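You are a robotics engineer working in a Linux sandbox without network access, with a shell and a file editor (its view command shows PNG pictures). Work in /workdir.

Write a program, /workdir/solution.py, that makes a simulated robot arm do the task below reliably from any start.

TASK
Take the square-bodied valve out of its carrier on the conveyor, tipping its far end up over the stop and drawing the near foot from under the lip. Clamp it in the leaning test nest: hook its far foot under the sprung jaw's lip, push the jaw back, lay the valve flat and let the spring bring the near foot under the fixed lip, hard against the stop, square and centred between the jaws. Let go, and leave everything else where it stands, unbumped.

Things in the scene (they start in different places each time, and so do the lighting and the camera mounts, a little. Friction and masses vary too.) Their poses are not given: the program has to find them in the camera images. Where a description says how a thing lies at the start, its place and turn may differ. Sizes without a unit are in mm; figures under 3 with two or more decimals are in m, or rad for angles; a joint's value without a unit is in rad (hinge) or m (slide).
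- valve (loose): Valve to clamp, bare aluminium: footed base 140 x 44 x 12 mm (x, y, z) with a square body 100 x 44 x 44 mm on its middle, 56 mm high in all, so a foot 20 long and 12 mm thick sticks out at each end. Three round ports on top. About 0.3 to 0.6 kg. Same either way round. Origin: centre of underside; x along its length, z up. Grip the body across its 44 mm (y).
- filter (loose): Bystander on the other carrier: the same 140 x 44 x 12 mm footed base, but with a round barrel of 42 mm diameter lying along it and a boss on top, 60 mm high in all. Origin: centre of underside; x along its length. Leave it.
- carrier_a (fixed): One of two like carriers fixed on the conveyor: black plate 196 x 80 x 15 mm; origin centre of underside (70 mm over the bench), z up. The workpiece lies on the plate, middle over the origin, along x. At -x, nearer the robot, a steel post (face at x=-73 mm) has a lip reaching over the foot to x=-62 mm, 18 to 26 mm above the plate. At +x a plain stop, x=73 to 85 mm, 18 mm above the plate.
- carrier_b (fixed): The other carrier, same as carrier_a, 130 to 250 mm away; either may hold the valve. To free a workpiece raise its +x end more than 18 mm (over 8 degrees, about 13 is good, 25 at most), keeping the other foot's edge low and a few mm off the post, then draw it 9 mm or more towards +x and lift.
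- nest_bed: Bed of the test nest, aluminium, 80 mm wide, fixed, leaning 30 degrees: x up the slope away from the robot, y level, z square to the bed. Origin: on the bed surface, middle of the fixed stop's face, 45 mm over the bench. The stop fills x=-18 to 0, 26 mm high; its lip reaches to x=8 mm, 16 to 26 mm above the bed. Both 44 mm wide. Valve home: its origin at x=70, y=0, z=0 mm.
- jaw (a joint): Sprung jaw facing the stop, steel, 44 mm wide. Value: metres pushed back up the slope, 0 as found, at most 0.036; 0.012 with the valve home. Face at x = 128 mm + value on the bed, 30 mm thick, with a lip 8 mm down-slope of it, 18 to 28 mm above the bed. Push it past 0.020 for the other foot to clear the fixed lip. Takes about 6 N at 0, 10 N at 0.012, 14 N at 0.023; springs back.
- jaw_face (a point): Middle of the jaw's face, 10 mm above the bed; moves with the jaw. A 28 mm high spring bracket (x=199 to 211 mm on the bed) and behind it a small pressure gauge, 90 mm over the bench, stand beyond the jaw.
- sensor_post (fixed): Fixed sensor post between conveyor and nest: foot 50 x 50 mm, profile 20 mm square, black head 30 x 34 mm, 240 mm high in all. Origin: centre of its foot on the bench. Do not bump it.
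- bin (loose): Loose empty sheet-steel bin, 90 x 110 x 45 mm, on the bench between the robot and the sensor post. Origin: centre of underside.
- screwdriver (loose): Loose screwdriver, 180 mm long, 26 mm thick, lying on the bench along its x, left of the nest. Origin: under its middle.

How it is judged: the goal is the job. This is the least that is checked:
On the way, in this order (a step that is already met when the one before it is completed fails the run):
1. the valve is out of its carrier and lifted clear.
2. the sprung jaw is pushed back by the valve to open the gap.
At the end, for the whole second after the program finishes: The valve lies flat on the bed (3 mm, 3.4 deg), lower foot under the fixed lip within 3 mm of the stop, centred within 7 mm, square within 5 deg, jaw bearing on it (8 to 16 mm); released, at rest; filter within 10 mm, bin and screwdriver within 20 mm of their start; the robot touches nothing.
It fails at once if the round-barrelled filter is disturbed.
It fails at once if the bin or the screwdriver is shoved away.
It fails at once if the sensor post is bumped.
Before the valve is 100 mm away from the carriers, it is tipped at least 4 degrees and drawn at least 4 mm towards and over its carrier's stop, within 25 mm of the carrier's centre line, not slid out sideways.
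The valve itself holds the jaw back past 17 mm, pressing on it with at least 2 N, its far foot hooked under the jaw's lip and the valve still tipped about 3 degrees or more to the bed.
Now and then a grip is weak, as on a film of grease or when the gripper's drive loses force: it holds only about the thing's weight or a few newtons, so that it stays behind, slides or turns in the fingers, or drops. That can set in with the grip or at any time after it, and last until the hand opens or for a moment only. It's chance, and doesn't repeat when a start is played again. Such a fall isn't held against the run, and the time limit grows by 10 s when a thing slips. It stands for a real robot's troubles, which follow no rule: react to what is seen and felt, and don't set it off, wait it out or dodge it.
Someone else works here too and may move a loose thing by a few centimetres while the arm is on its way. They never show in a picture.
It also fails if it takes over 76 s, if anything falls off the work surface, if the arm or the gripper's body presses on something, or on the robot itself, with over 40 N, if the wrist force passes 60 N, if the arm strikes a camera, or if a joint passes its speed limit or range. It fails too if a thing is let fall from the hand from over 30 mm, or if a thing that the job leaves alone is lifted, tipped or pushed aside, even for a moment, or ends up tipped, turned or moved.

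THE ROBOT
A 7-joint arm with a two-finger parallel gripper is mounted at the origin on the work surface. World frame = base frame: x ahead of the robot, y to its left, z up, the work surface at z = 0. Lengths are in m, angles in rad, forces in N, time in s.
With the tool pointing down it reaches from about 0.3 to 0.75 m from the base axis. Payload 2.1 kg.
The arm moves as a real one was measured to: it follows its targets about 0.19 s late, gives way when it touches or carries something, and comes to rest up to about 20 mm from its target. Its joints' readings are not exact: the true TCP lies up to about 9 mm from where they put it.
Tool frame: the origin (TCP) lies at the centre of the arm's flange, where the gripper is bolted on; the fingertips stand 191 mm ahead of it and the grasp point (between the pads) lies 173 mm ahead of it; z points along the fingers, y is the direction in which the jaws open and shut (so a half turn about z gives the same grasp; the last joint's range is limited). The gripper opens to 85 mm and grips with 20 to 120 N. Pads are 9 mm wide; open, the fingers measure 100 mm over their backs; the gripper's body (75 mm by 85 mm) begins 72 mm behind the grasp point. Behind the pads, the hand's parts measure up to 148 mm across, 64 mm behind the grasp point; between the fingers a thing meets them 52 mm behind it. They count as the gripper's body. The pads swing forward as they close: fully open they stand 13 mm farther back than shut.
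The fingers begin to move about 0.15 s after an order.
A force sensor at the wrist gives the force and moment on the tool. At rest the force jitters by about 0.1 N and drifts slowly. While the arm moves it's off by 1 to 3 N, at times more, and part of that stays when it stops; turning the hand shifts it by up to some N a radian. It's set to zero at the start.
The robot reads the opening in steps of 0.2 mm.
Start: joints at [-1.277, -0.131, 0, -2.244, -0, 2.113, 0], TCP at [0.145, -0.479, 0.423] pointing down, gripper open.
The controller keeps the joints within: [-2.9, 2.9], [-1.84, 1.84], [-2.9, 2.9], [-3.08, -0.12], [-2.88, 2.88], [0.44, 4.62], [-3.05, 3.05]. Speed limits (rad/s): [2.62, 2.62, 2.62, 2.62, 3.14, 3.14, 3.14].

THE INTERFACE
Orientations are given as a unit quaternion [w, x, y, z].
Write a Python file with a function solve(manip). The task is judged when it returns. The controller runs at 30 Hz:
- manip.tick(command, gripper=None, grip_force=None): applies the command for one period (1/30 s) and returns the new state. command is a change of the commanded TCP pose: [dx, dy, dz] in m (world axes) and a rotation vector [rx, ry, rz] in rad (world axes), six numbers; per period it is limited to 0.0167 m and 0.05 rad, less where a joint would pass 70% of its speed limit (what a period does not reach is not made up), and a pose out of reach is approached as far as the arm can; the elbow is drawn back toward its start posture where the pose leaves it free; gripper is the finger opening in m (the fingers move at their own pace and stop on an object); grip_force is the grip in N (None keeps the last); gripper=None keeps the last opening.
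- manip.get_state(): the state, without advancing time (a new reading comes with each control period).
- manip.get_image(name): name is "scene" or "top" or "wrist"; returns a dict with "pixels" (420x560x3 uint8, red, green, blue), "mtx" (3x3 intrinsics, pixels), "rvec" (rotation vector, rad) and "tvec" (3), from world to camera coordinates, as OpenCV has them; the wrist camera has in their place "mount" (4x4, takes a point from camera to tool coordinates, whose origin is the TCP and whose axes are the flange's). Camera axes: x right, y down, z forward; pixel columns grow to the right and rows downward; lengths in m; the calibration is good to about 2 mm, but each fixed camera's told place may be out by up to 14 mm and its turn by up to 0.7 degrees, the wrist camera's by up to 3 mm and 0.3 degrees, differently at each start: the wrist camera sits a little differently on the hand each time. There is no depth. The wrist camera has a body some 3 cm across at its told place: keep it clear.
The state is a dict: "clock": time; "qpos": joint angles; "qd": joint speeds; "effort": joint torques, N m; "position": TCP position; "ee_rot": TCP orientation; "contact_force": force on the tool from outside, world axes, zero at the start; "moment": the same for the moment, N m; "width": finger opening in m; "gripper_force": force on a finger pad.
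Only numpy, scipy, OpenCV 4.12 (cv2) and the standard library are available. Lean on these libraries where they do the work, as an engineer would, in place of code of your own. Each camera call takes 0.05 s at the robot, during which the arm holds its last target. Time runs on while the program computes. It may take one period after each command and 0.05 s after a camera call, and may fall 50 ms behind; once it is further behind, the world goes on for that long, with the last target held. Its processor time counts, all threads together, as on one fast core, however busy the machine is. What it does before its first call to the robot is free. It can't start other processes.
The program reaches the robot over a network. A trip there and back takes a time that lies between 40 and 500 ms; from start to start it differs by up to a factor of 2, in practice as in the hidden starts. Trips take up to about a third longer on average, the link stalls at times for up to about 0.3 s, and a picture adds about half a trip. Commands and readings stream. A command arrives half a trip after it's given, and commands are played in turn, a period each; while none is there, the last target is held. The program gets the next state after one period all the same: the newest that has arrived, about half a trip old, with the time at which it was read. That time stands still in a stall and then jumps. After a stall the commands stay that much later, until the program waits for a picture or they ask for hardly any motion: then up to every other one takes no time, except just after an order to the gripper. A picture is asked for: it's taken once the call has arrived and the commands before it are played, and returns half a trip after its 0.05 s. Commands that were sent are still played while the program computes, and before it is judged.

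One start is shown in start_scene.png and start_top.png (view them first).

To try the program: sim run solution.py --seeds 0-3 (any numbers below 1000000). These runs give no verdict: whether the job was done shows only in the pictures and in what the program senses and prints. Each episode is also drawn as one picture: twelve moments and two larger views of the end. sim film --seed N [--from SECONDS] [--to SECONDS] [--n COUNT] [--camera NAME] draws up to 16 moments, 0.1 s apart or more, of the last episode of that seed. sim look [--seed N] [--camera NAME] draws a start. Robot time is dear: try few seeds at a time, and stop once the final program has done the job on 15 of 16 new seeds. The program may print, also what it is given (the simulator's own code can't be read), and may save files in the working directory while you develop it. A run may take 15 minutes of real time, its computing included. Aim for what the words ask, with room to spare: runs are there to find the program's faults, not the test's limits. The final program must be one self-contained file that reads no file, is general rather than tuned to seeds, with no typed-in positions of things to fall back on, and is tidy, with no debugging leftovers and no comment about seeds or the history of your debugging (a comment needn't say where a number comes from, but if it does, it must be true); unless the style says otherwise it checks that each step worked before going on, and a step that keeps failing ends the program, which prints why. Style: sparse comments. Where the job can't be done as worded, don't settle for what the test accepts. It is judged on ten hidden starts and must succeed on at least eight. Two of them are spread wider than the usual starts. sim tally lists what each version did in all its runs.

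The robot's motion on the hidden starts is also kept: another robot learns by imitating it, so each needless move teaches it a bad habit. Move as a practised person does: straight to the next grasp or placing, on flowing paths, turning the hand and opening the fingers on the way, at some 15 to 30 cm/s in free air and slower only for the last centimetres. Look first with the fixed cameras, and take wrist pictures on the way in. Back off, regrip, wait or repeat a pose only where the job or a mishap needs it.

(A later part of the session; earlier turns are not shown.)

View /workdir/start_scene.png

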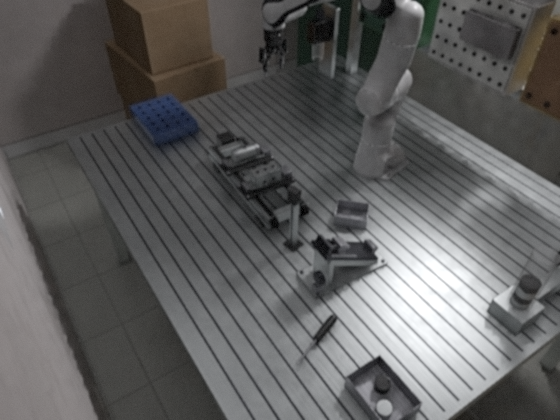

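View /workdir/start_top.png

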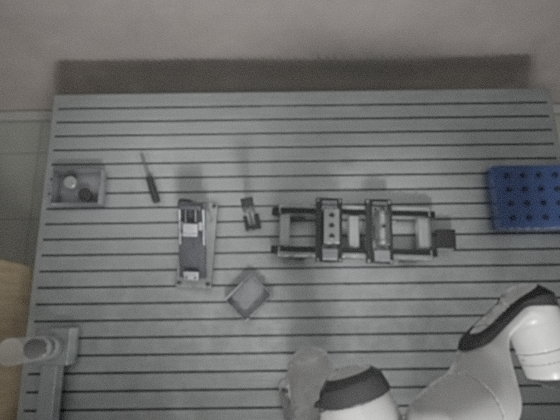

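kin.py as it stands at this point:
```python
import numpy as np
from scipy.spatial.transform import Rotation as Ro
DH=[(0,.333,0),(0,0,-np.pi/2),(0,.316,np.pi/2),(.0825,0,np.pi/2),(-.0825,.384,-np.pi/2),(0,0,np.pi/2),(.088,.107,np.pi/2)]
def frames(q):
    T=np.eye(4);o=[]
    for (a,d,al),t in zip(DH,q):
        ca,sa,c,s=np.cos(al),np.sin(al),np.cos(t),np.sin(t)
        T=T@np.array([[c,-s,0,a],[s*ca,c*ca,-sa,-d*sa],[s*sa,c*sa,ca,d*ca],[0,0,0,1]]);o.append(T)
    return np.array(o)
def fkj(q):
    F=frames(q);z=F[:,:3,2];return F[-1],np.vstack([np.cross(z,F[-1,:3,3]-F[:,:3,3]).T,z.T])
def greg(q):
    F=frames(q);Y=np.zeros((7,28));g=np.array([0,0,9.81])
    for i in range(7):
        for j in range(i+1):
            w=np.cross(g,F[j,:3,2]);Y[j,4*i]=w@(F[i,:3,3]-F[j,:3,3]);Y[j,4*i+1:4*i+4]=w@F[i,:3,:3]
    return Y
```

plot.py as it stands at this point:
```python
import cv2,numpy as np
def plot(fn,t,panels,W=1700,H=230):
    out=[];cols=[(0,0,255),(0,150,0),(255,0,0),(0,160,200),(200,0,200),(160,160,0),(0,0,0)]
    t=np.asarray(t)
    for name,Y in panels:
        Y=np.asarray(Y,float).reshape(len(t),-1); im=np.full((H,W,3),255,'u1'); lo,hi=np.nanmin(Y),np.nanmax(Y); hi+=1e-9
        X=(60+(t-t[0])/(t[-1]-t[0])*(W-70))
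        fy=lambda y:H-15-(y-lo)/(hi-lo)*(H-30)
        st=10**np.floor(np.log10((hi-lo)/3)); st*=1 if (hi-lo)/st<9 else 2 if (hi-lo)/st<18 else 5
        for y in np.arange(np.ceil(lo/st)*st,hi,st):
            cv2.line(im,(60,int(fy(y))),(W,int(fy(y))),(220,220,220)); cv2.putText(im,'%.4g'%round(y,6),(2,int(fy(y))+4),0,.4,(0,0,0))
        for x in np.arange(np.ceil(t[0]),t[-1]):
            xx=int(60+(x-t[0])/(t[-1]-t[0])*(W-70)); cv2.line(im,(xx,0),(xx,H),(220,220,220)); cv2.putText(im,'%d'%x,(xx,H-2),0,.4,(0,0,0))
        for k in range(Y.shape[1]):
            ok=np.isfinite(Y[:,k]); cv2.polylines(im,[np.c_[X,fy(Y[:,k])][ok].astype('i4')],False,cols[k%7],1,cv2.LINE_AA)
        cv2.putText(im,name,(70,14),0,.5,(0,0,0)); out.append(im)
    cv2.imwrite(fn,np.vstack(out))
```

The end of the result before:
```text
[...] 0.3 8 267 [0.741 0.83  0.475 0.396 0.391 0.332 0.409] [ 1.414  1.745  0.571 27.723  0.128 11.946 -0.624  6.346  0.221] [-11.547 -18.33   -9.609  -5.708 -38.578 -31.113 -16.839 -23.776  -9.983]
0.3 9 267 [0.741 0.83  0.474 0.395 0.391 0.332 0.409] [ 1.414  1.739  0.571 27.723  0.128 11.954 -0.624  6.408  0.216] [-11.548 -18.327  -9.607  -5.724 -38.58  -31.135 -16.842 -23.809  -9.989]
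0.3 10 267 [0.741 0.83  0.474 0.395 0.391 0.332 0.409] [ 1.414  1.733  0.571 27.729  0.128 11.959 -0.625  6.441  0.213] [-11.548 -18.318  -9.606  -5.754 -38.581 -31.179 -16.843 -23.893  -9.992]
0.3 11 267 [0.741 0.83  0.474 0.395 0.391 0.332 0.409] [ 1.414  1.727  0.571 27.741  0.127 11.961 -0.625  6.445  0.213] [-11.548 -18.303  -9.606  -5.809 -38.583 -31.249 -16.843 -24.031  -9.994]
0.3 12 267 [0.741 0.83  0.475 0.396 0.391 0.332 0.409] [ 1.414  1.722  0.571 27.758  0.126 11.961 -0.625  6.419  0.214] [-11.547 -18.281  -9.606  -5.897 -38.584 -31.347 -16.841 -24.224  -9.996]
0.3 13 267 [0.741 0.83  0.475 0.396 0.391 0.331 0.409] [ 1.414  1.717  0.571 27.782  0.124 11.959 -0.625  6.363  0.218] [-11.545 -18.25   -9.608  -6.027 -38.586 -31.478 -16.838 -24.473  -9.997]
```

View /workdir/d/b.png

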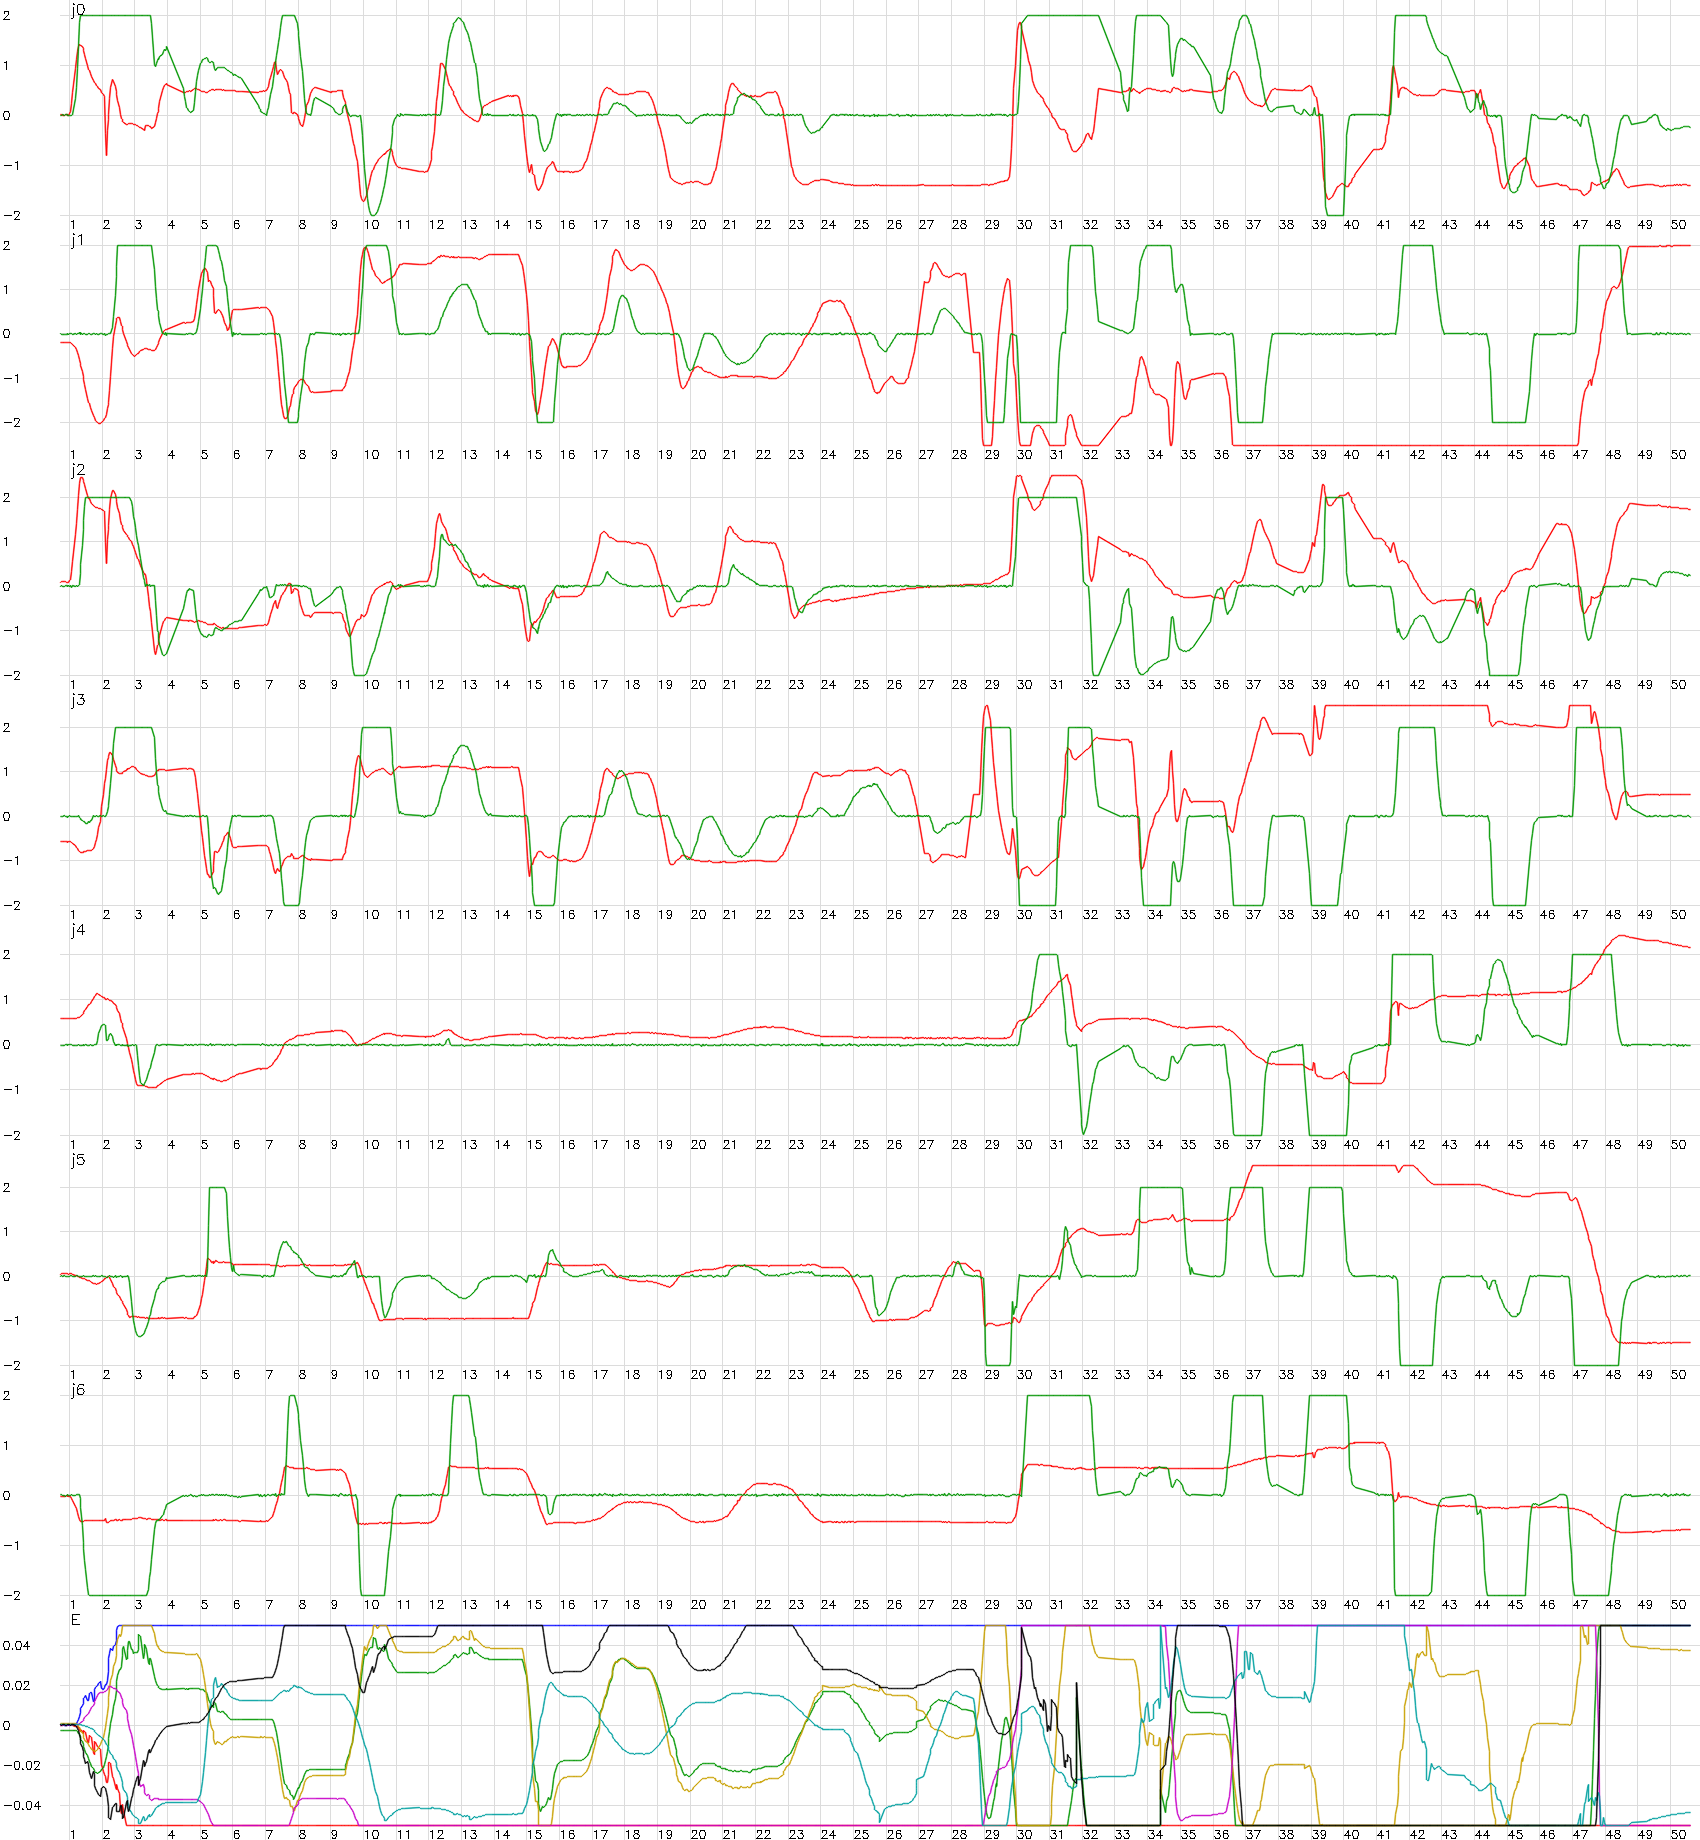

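```bash
cd /workdir; cat > an3.py <<'E'
import pickle,numpy as np
from kin import *
from plot import plot
from scipy.optimize import least_squares
np.set_printoptions(precision=3,suppress=True,linewidth=200)
o=pickle.load(open('d/ex1.pkl','rb'));L=o['log']
A=lambda k:np.array([l[k] for l in L])
t=A('clock');q=A('qpos');qd=A('qd');tau=A('effort');cp=A('cp');cR=Ro.from_quat(A('cq'),scalar_first=True)
TJ=[fkj(x) for x in q];J=np.array([j for _,j in TJ]);T=np.array([x for x,_ in TJ])
G=np.array([greg(x) for x in q]);Jp=np.linalg.pinv(J);N=np.linalg.svd(J)[2][:,6]
idx=np.maximum(np.arange(len(t))-10,0)
dx=np.c_[cp[idx]-T[:,:3,3],(cR[idx]*Ro.from_matrix(T[:,:3,:3]).inv()).as_rotvec()]
i2=np.maximum(np.arange(len(t))-18,0)
cv=np.linalg.norm(cp-cp[i2],axis=1)+.2*(cR*cR[i2].inv()).magnitude()
sel=(cv<.004)|((t>16.5)&(t<28))
for b in o['ims']: sel[b[3]+2:b[3]+14]&=cv[b[3]+2:b[3]+14]<1e-4
print(sel.sum())
def model(p,s,ret=False):
    Kq,Kx,Dq,Dx,off=p[:7],np.repeat(p[7:9],3),p[9:16],np.repeat(p[16:18],3),p[18:24]*1e-3
    j=J[s];e=np.einsum('nij,nj->ni',Jp[s],dx[s]+off)
    u=Kq*e+np.einsum('nji,nj->ni',j,Kx*(dx[s]+off)-Dx*np.einsum('nij,nj->ni',j,qd[s]))-Dq*qd[s]
    n=Kq*N[s];n/=np.linalg.norm(n,axis=1)[:,None];P=np.eye(7)-n[:,:,None]*n[:,None]
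    X=(P@G[s]).reshape(-1,28);y=np.einsum('nij,nj->ni',P,tau[s]-u).ravel()
    w=np.linalg.lstsq(X,y,rcond=1e-4)[0]
    return w if ret else y-X@w
p0=np.r_[40,30,50,25,35,25,10,400,15,4,6,5,5,3,2,1,37,2,0,0,2,0,0,0.]
print(model(p0,sel).std())
r=least_squares(lambda p:np.r_[model(p,sel),.05*(p-p0)/(np.abs(p0)+2)],p0,loss='soft_l1',f_scale=.05);print(r.x,model(r.x,sel).reshape(-1,7).std(0))
w=model(r.x,sel,True);fr=tau-G@w
for j in range(7):
    a=(qd[:,j]>.005)&(qd[:,j]<.05);b=(qd[:,j]<-.005)&(qd[:,j]>-.05);print(j,np.percentile(fr[a,j],[25,50,75]),np.percentile(fr[b,j],[25,50,75]))
print(w)
plot('d/b.png',t,[('j%d'%j,np.c_[np.clip(fr[:,j],-2.5,2.5),np.clip(qd[:,j]*20,-2,2)]) for j in range(7)]+[('q',q)])
E
python3 an3.py
```

View /workdir/d/b.png

```text
567
0.11394759106551142
[ 51.914  32.097  64.269  25.658  34.639  25.005  11.132 360.86   13.324   0.504   6.1    -1.108   5.297   3.07    3.379   1.18   53.403   1.3    -0.153   0.062   2.539   1.443  -4.032  -0.195] [0.07  0.143 0.055 0.111 0.029 0.042 0.02 ]
0 [0.385 0.47  0.515] [-1.411 -1.366 -1.289]
1 [-0.765 -0.677 -0.419] [-3.17  -3.054 -2.936]
2 [1.182 1.241 1.283] [-0.298 -0.233 -0.173]
3 [2.094 2.127 2.174] [0.183 0.226 0.282]
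4 [0.808 0.815 0.837] [-0.818 -0.796 -0.783]
5 [0.589 0.596 0.618] [-0.86  -0.85  -0.739]
6 [0.532 0.537 0.554] [-0.536 -0.532 -0.513]
[ 0.     0.    -0.    -0.     0.     0.089 -1.256  0.     0.397  0.483  0.037  1.256  0.437 -0.367  0.651 -0.037  0.717  0.003  0.042  0.651  0.717  0.183 -0.081 -0.042  0.742  0.     0.016  0.081]
```

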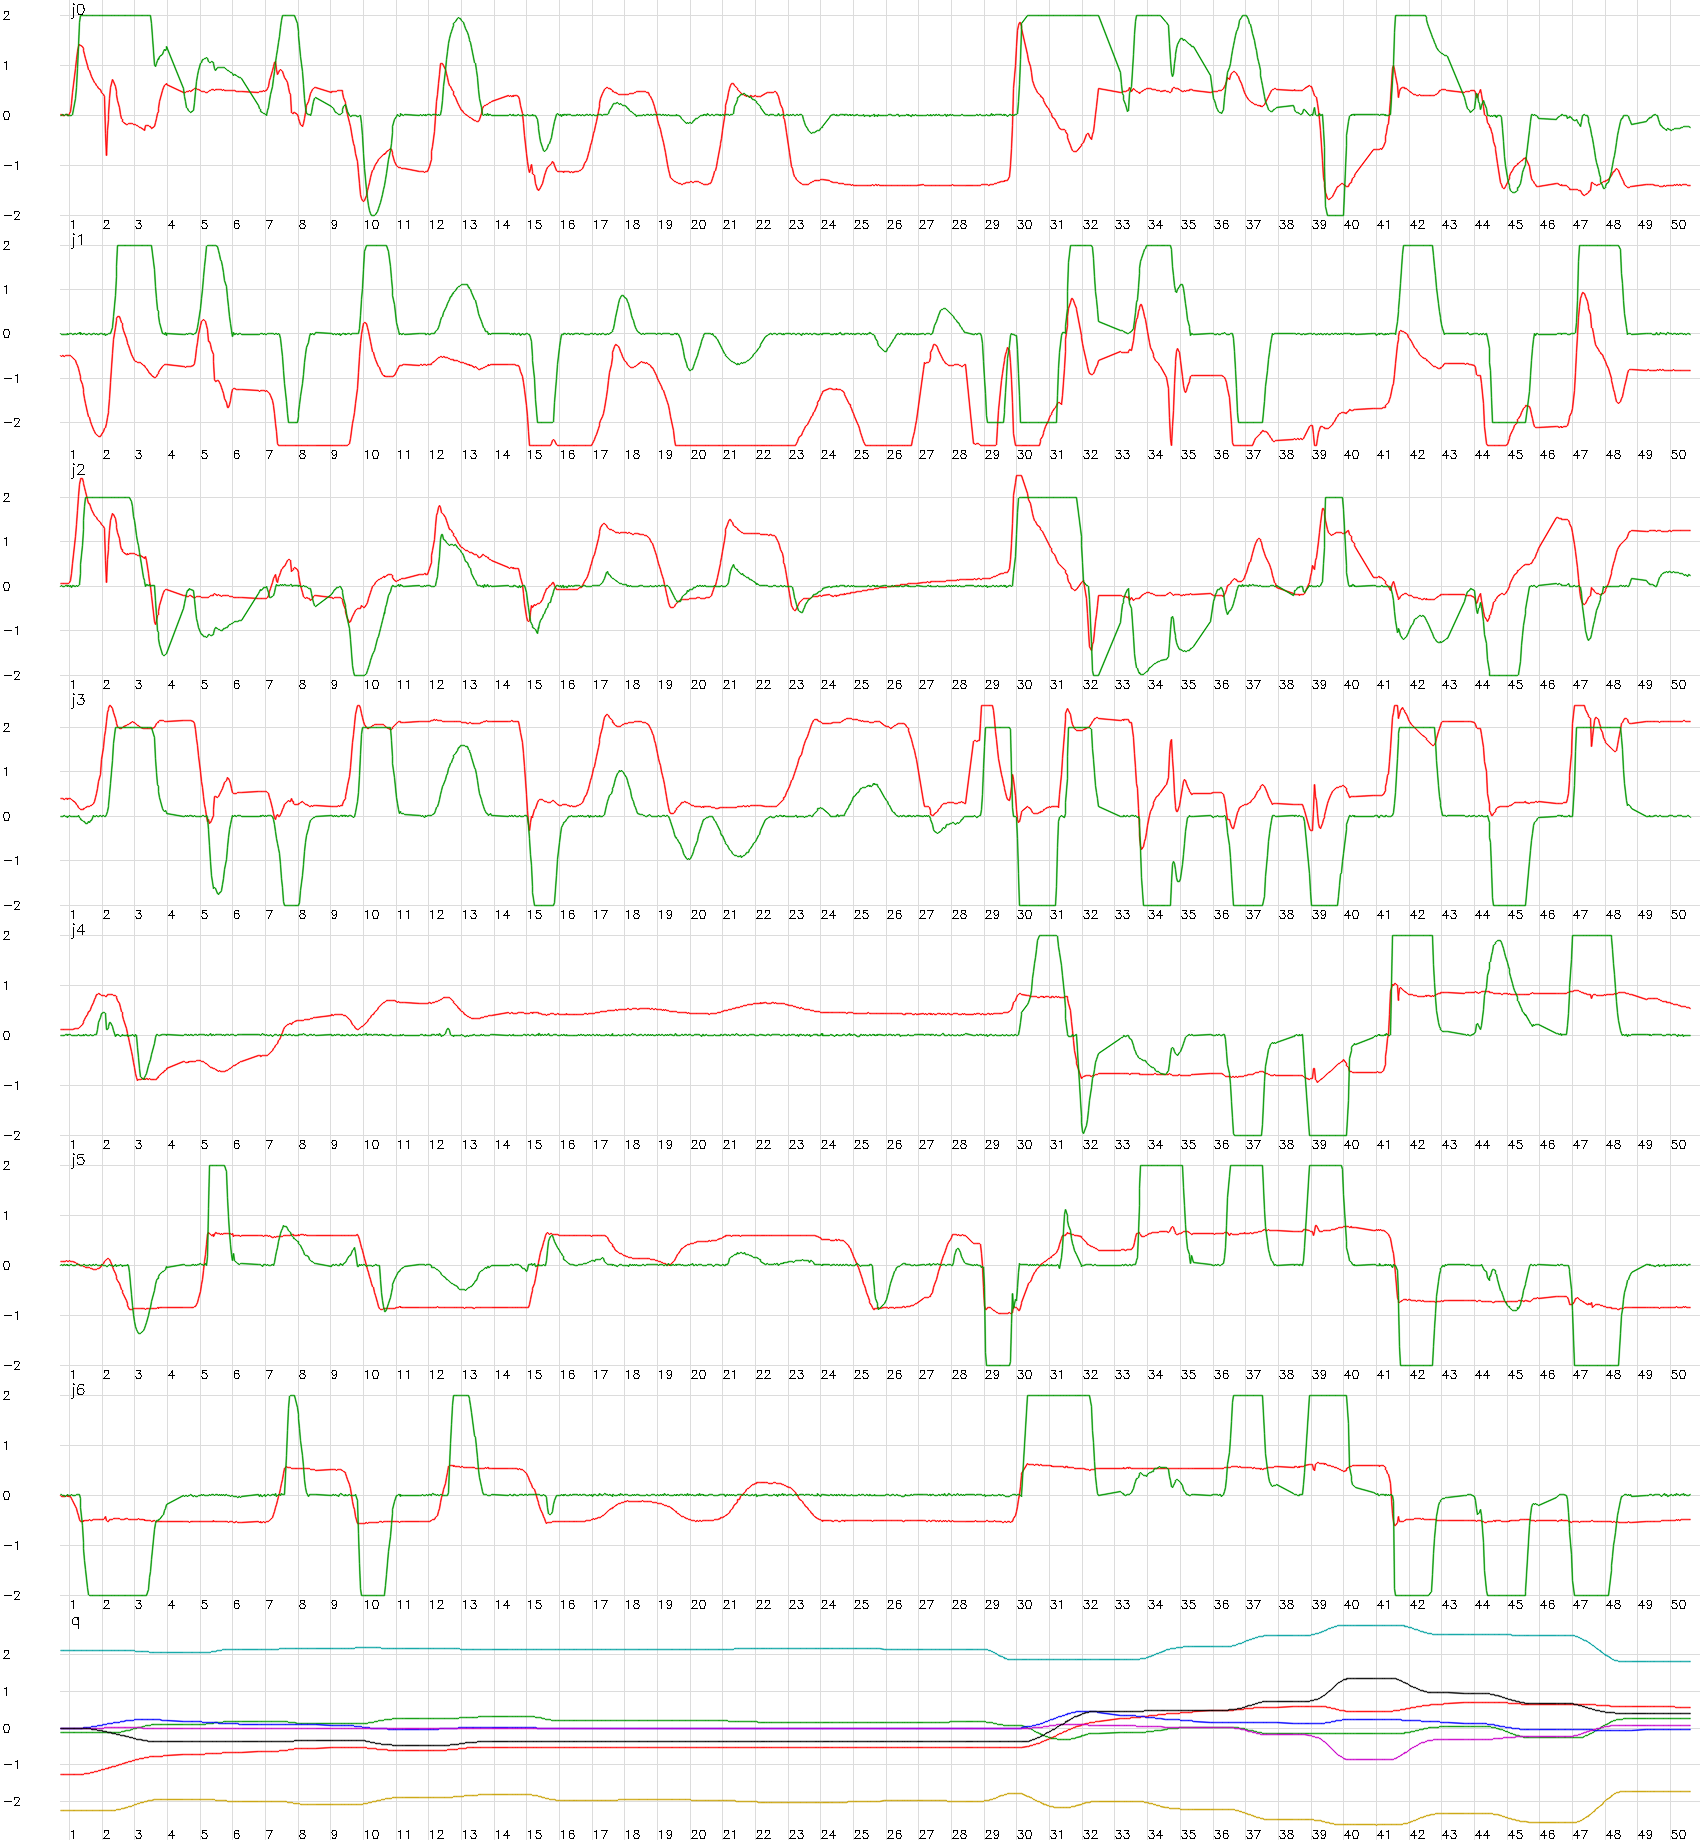

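```bash
cd /workdir; mkdir -p looks; for s in $(seq 2 31); do f=$(sim look --seed $s --camera top | awk '{print $2}'); cp $f looks/top_$s.png; done; python3 -c "
import cv2,numpy as np
I=[cv2.resize(cv2.imread(f'looks/top_{s}.png')[120:330,110:490],None,fx=1.25,fy=1.25,interpolation=cv2.INTER_CUBIC) for s in range(2,30)]
cv2.imwrite('d/a.png',np.vstack([np.hstack(I[i:i+4]) for i in range(0,28,4)]))"
```

View /workdir/d/a.png

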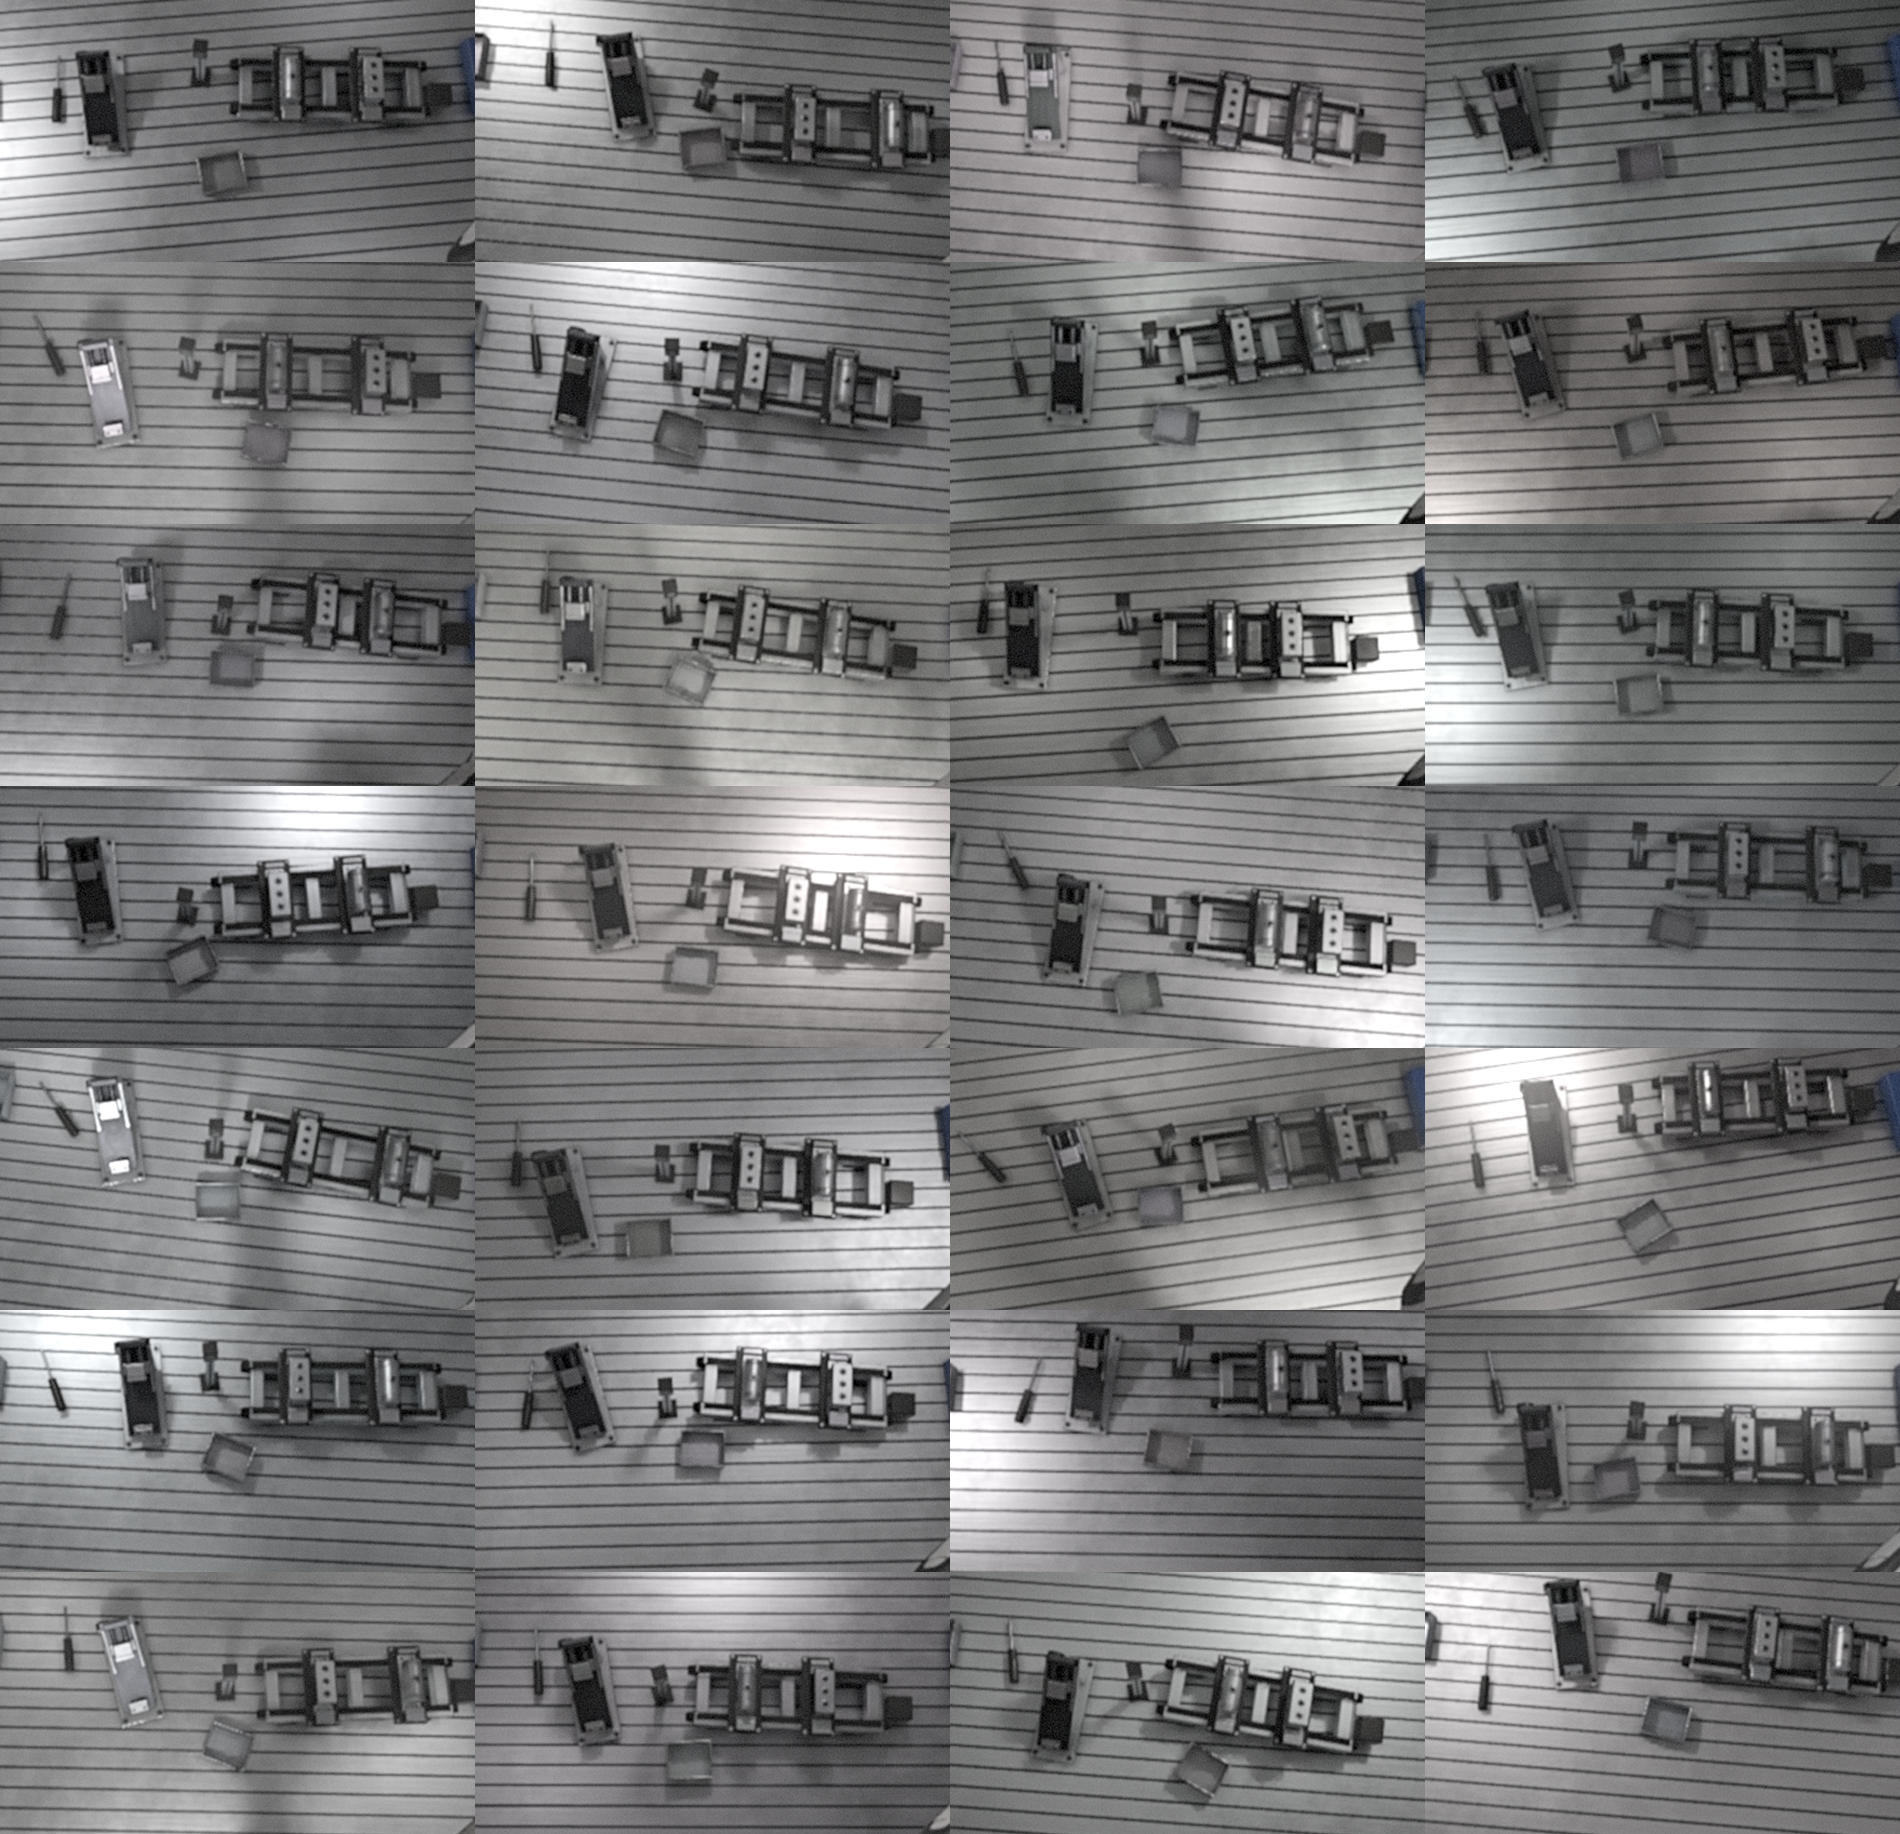

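```bash
cd /workdir; cat > ba.py <<'E'
import pickle,numpy as np,cv2
from scipy.spatial.transform import Rotation as Ro
from scipy.optimize import least_squares
np.set_printoptions(precision=2,suppress=True,linewidth=200)
o=pickle.load(open('d/ex1.pkl','rb'))
def cam(i):
    im,a,b,_=o['ims'][i];T=np.eye(4);T[:3,:3]=Ro.from_quat(b['ee_rot'],scalar_first=True).as_matrix();T[:3,3]=b['position'];return T@im['mount'],im['mtx']
def proj(i,P,d):
    T,K=cam(i);p=Ro.from_rotvec(d[3:]).apply((P-T[:3,3])@T[:3,:3])+d[:3];return (p@K.T)[:,:2]/p[:,2:]
def blob(i,uv,r,dark=True):
    g=o['ims'][i][0]['pixels'].mean(2).astype('f4');uv=np.array(uv,float)
    for _ in range(4):
        n=int(r*1.35)*2+1;p=cv2.getRectSubPix(g,(n,n),tuple(uv));p=p if dark else -p;y,x=np.mgrid[:n,:n]-n//2;R=np.hypot(x,y)
        lo=np.median(p[R<r*.6]);hi=np.median(p[(R>r*1.1)&(R<r*1.35)]);w=np.clip((hi-p)/(hi-lo)*2-.5,0,1)*(R<r*1.3);uv+=[(w*x).sum()/w.sum(),(w*y).sum()/w.sum()]
    return uv,np.sqrt(w.sum()/np.pi)
def solve(obs,par,pts,pose0,pitch):
    ims=sorted({k[0] for k in obs});names=list(par)
    def res(x):
        P=dict(zip(names,x[4:4+len(names)]));M=pts(P);R=Ro.from_euler('ZY',[x[3],-pitch]);D=x[4+len(names):].reshape(-1,6);r=[]
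        for (i,n,s),uv in obs.items():
            p=np.array(M[n],float)*[1,s,1]*1e-3;r+=list(proj(i,(R.apply(p)+x[:3])[None],D[ims.index(i)])[0]-uv)
        return np.r_[r,((D-D.mean(0))/[.001,.001,.001,.003,.003,.003]).ravel()*.3,D.mean(0)/[.002,.002,.002,.005,.005,.005]*.3,[(P[k]-par[k])/50 for k in par]]
    r=least_squares(res,np.r_[pose0,list(par.values()),np.zeros(6*len(ims))],x_scale='jac');print(r.x[:4]*1e3,dict(zip(names,r.x[4:].round(1).tolist())),np.abs(r.fun[:2*len(obs)]).max(),r.fun[:2*len(obs)].std());print(r.x[4+len(names):].reshape(-1,6)*1e3)
obs={}
def add(i,off,d):
    for n,l in d.items():
        for s,uv in zip((-1,1),l):
            if uv: obs[i,n,s]=(np.array(uv)+.5)/4-.5+off
add(8,[210-160,20],dict(screw=[(870,420),(1028,417)],bolt=[(704,231),(1186,219)],lip=[(823,526),(1080,519)],sb=[(820,365),(1083,361)],bed=[(733,354),(1162,348)],ro=[(764,908),(1139,903)],ri=[(793,907),(1110,905)],jl=[(843,1124),(1067,1121)],jb=[(848,1297),(1064,1295)],base=[(648,158),(1242,147)],re=[(786,1367),(1120,1365)]))
add(10,[260-320,20],dict(screw=[(1557,398),(1680,394)],bolt=[(1399,298),(1768,281)],lip=[(1520,482),(1721,472)],bed=[(1424,382),(1761,371)],ro=[(1450,838),(1777,825)],ri=[(1476,837),(1750,826)],jl=[(1543,1002),None],jb=[(1547,1175),(1738,1172)],base=[(1360,245),(1806,227)],re=[(1466,1306),(1792,1293)],fb=[(1409,1054),None]))
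for i,(x,y),sc,bo,r in[(7,(560,840),[(830,982),(857,981)],[(793,952),(887,951)],4),(9,(0,1260),[(161,1385),(194,1383)],[(136,1354),(240,1350)],4.5),(6,(0,840),[(268,984),(296,984)],[(236,969),(323,968)],4)]:
    for s,a,b in zip((-1,1),sc,bo):
        obs[i,'screw',s],r1=blob(i,np.subtract(a,(x,y)),r);obs[i,'bolt',s],r2=blob(i,np.subtract(b,(x,y)),r*1.45);print(r1,r2)
c,s=np.cos(np.pi/6),.5
lev=lambda x,y,z:(c*x+s*(z-45),y,-s*x+c*(z-45))
solve(obs,dict(sx=-9,sy=13,sz=26,bx=-50,by=47,bz=16,bed=-25,rx=90,ro=40,ri=34,rz=8,px=-60,py=57,pz=12,re=199,fb=200),lambda P:dict(screw=(P['sx'],P['sy'],P['sz']),bolt=lev(P['bx'],P['by'],P['bz']),lip=(8,22,26),sb=(-18,22,26),bed=(P['bed'],40,0),ro=(P['rx'],P['ro'],P['rz']),ri=(P['rx'],P['ri'],P['rz']),jl=(120,22,28),jb=(158,22,28),base=lev(P['px'],P['py'],P['pz']),re=(P['re'],P['ro'],P['rz']),fb=lev(P['fb'],P['by'],P['bz'])),[.364,.308,.045,.118],np.pi/6)
obs={}
add(4,[200,0],dict(pn=[(103,110),(466,100)],pf=[(162,1016),(454,1007)],tn=[(152,320),(438,313)],tf=[(185,936),(436,930)],lip=[(161,254),(416,248)],post=[(151,46),(418,39)],hole=[(217,277),(361,273)],cn=[(68,70),(497,58)],cf=[(136,1039),(481,1032)],st=[(205,1024),(411,1019)]))
for i,(x,y),po,pn,pf,r in[(4,(560,420),[(834,532),(835,581),(836,626)],[(785,447),(876,445)],[(800,674),(873,671)],10),(1,(560,0),[(835,202),(838,243),(841,281)],[(788,113),(868,111)],[(808,311),(875,307)],9),(0,(0,0),[(274,183),(276,216),(278,246)],[(236,110),(302,107)],[(252,275),(308,272)],7),(2,(1120,0),[(1318,212),(1322,255)],[(1284,123),(1368,119)],[None,(1377,316)],9),(3,(0,420),[(370,607),(369,650)],[(308,517),None],[(315,719),None],9)]:
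    for k,p in enumerate(po): obs[i,'p%d'%k,1],r1=blob(i,np.subtract(p,(x,y)),r);print(i,r1)
    for n,l in(('pn',pn),('pf',pf)):
        for s_,p in zip((-1,1),l):
            if p: obs[i,n,s_],r1=blob(i,np.subtract(p,(x,y)),r*.55,False)
solve(obs,dict(sp=30,pz=57,px=90,py=33,ph=2,vx=0,vy=0,po=-98,pw=24,hx=60,hy=13,sw=22),lambda P:dict(p0=(P['vx']-P['sp'],P['vy'],P['pz']),p1=(P['vx'],P['vy'],P['pz']),p2=(P['vx']+P['sp'],P['vy'],P['pz']),pn=(-P['px'],P['py'],P['ph']),pf=(P['px'],P['py'],P['ph']),tn=(P['vx']-50,22,56),tf=(P['vx']+50,22,56),lip=(-62,P['pw'],26),post=(P['po'],P['pw'],26),hole=(-P['hx'],P['hy'],12),cn=(-98,40,0),cf=(98,40,0),st=(85,P['sw'],18)),[.5,-.307,.085,-.146],0)
E
python3 ba.py
```

```text
3.4726858 6.48719
4.421658 6.6467156
4.8748784 7.611507
4.868095 7.4548926
3.9495275 6.290696
3.9375482 6.4814177
[370.46 314.78  44.84 143.98] {'sx': -9.2, 'sy': 12.5, 'sz': 27.9, 'bx': -35.2, 'by': 44.3, 'bz': 16.5, 'bed': -21.9, 'rx': 85.3, 'ro': 38.1, 'ri': 32.2, 'rz': 3.7, 'px': -46.8, 'py': 53.4, 'pz': 13.5, 're': 195.8, 'fb': 209.9} 5.113508368754935 0.7649474739856256
[[ -1.33   1.54  -0.24 -17.42 -19.17  -8.7 ]
 [  4.     1.75   2.46 -15.6  -21.67 -17.01]
 [ -0.3    1.46  -1.77 -19.46 -10.94  -8.65]
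 [ -0.75   2.41   1.18 -19.24 -15.16  -7.6 ]
 [ -2.28   1.89  -2.17 -15.   -11.23  -4.17]]
4 10.84808
4 10.049795
4 9.384137
1 9.410093
1 8.808472
1 8.329287
0 7.5250416
0 7.0838885
0 6.757298
2 9.534684
2 8.929023
3 9.6876745
3 9.074876
[ 496.52 -304.73   85.82 -102.37] {'sp': 30.3, 'pz': 57.7, 'px': 91.0, 'py': 33.4, 'ph': 1.9, 'vx': 1.6, 'vy': -0.1, 'po': -93.6, 'pw': 22.0, 'hx': 60.6, 'hy': 13.2, 'sw': 22.0} 1.0212168431243356 0.2866191413843761
[[ -0.31  -0.05   0.85 -10.09 -18.86  -8.81]
 [ -0.32   0.12   0.13 -13.64 -17.8   -8.66]
 [ -0.37   1.31   0.49 -13.89 -17.83  -9.36]
 [  0.21  -0.51  -1.19 -11.45 -17.59  -8.93]
 [ -0.09  -0.53  -1.29 -15.68 -21.06  -8.55]]
```

```bash
cd /workdir; sed -i 's/;print(r.x\[4+len(names):\].reshape(-1,6)\*1e3)/;print(r.x[4+len(names):].reshape(-1,6).mean(0)*1e3,[(k,e) for k,e in zip(obs,r.fun[:2*len(obs)].reshape(-1,2)) if np.abs(e).max()>.8])/; s/x_scale=.jac.)/x_scale="jac",loss="soft_l1",f_scale=.4)/' ba.py; python3 ba.py | grep -v '^[0-9]'; python3 -c "
import pickle,cv2,numpy as np,glob
I=[pickle.load(open(f,'rb'))['wrist']['pixels'][:,:,::-1] for f in sorted(glob.glob('d/g*.pkl'))]+[cv2.imread('pics/look_1.png')]
o=pickle.load(open('d/ex1.pkl','rb'));I.append(o['ims'][-1][0]['pixels'][:,:,::-1])
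cv2.imwrite('d/a.png',np.vstack([cv2.resize(i[250:360,140:450],None,fx=4,fy=4,interpolation=cv2.INTER_CUBIC) for i in I]))"
```

View /workdir/d/a.png

```text
[368.57 312.36  45.03 142.05] {'sx': -9.2, 'sy': 13.1, 'sz': 27.2, 'bx': -35.6, 'by': 44.5, 'bz': 16.5, 'bed': -22.1, 'rx': 85.4, 'ro': 38.2, 'ri': 32.3, 'rz': 2.6, 'px': -47.2, 'py': 53.6, 'pz': 13.7, 're': 195.6, 'fb': 207.5} 8.535210068887068 0.9459733243339112
[ -0.04   0.82   0.68 -27.46  -9.91  -8.04] [((8, 'jl', 1), array([0.85, 0.  ])), ((8, 're', 1), array([0.81, 0.16])), ((10, 'jb', 1), array([ 3.57, -0.43])), ((7, 'screw', -1), array([-8.54, -0.54]))]
[ 496.44 -303.97   85.73 -100.57] {'sp': 30.3, 'pz': 57.9, 'px': 90.9, 'py': 33.4, 'ph': 1.9, 'vx': 1.7, 'vy': -0.2, 'po': -93.6, 'pw': 22.0, 'hx': 60.6, 'hy': 13.2, 'sw': 22.0} 1.088827366928001 0.2831637767236233
[ -0.16   0.03  -0.17 -13.69 -21.4   -7.85] [((4, 'cn', 1), array([ 0.82, -0.12])), ((4, 'cf', -1), array([-0.27,  0.98])), ((4, 'st', 1), array([ 0.28, -1.09]))]
```

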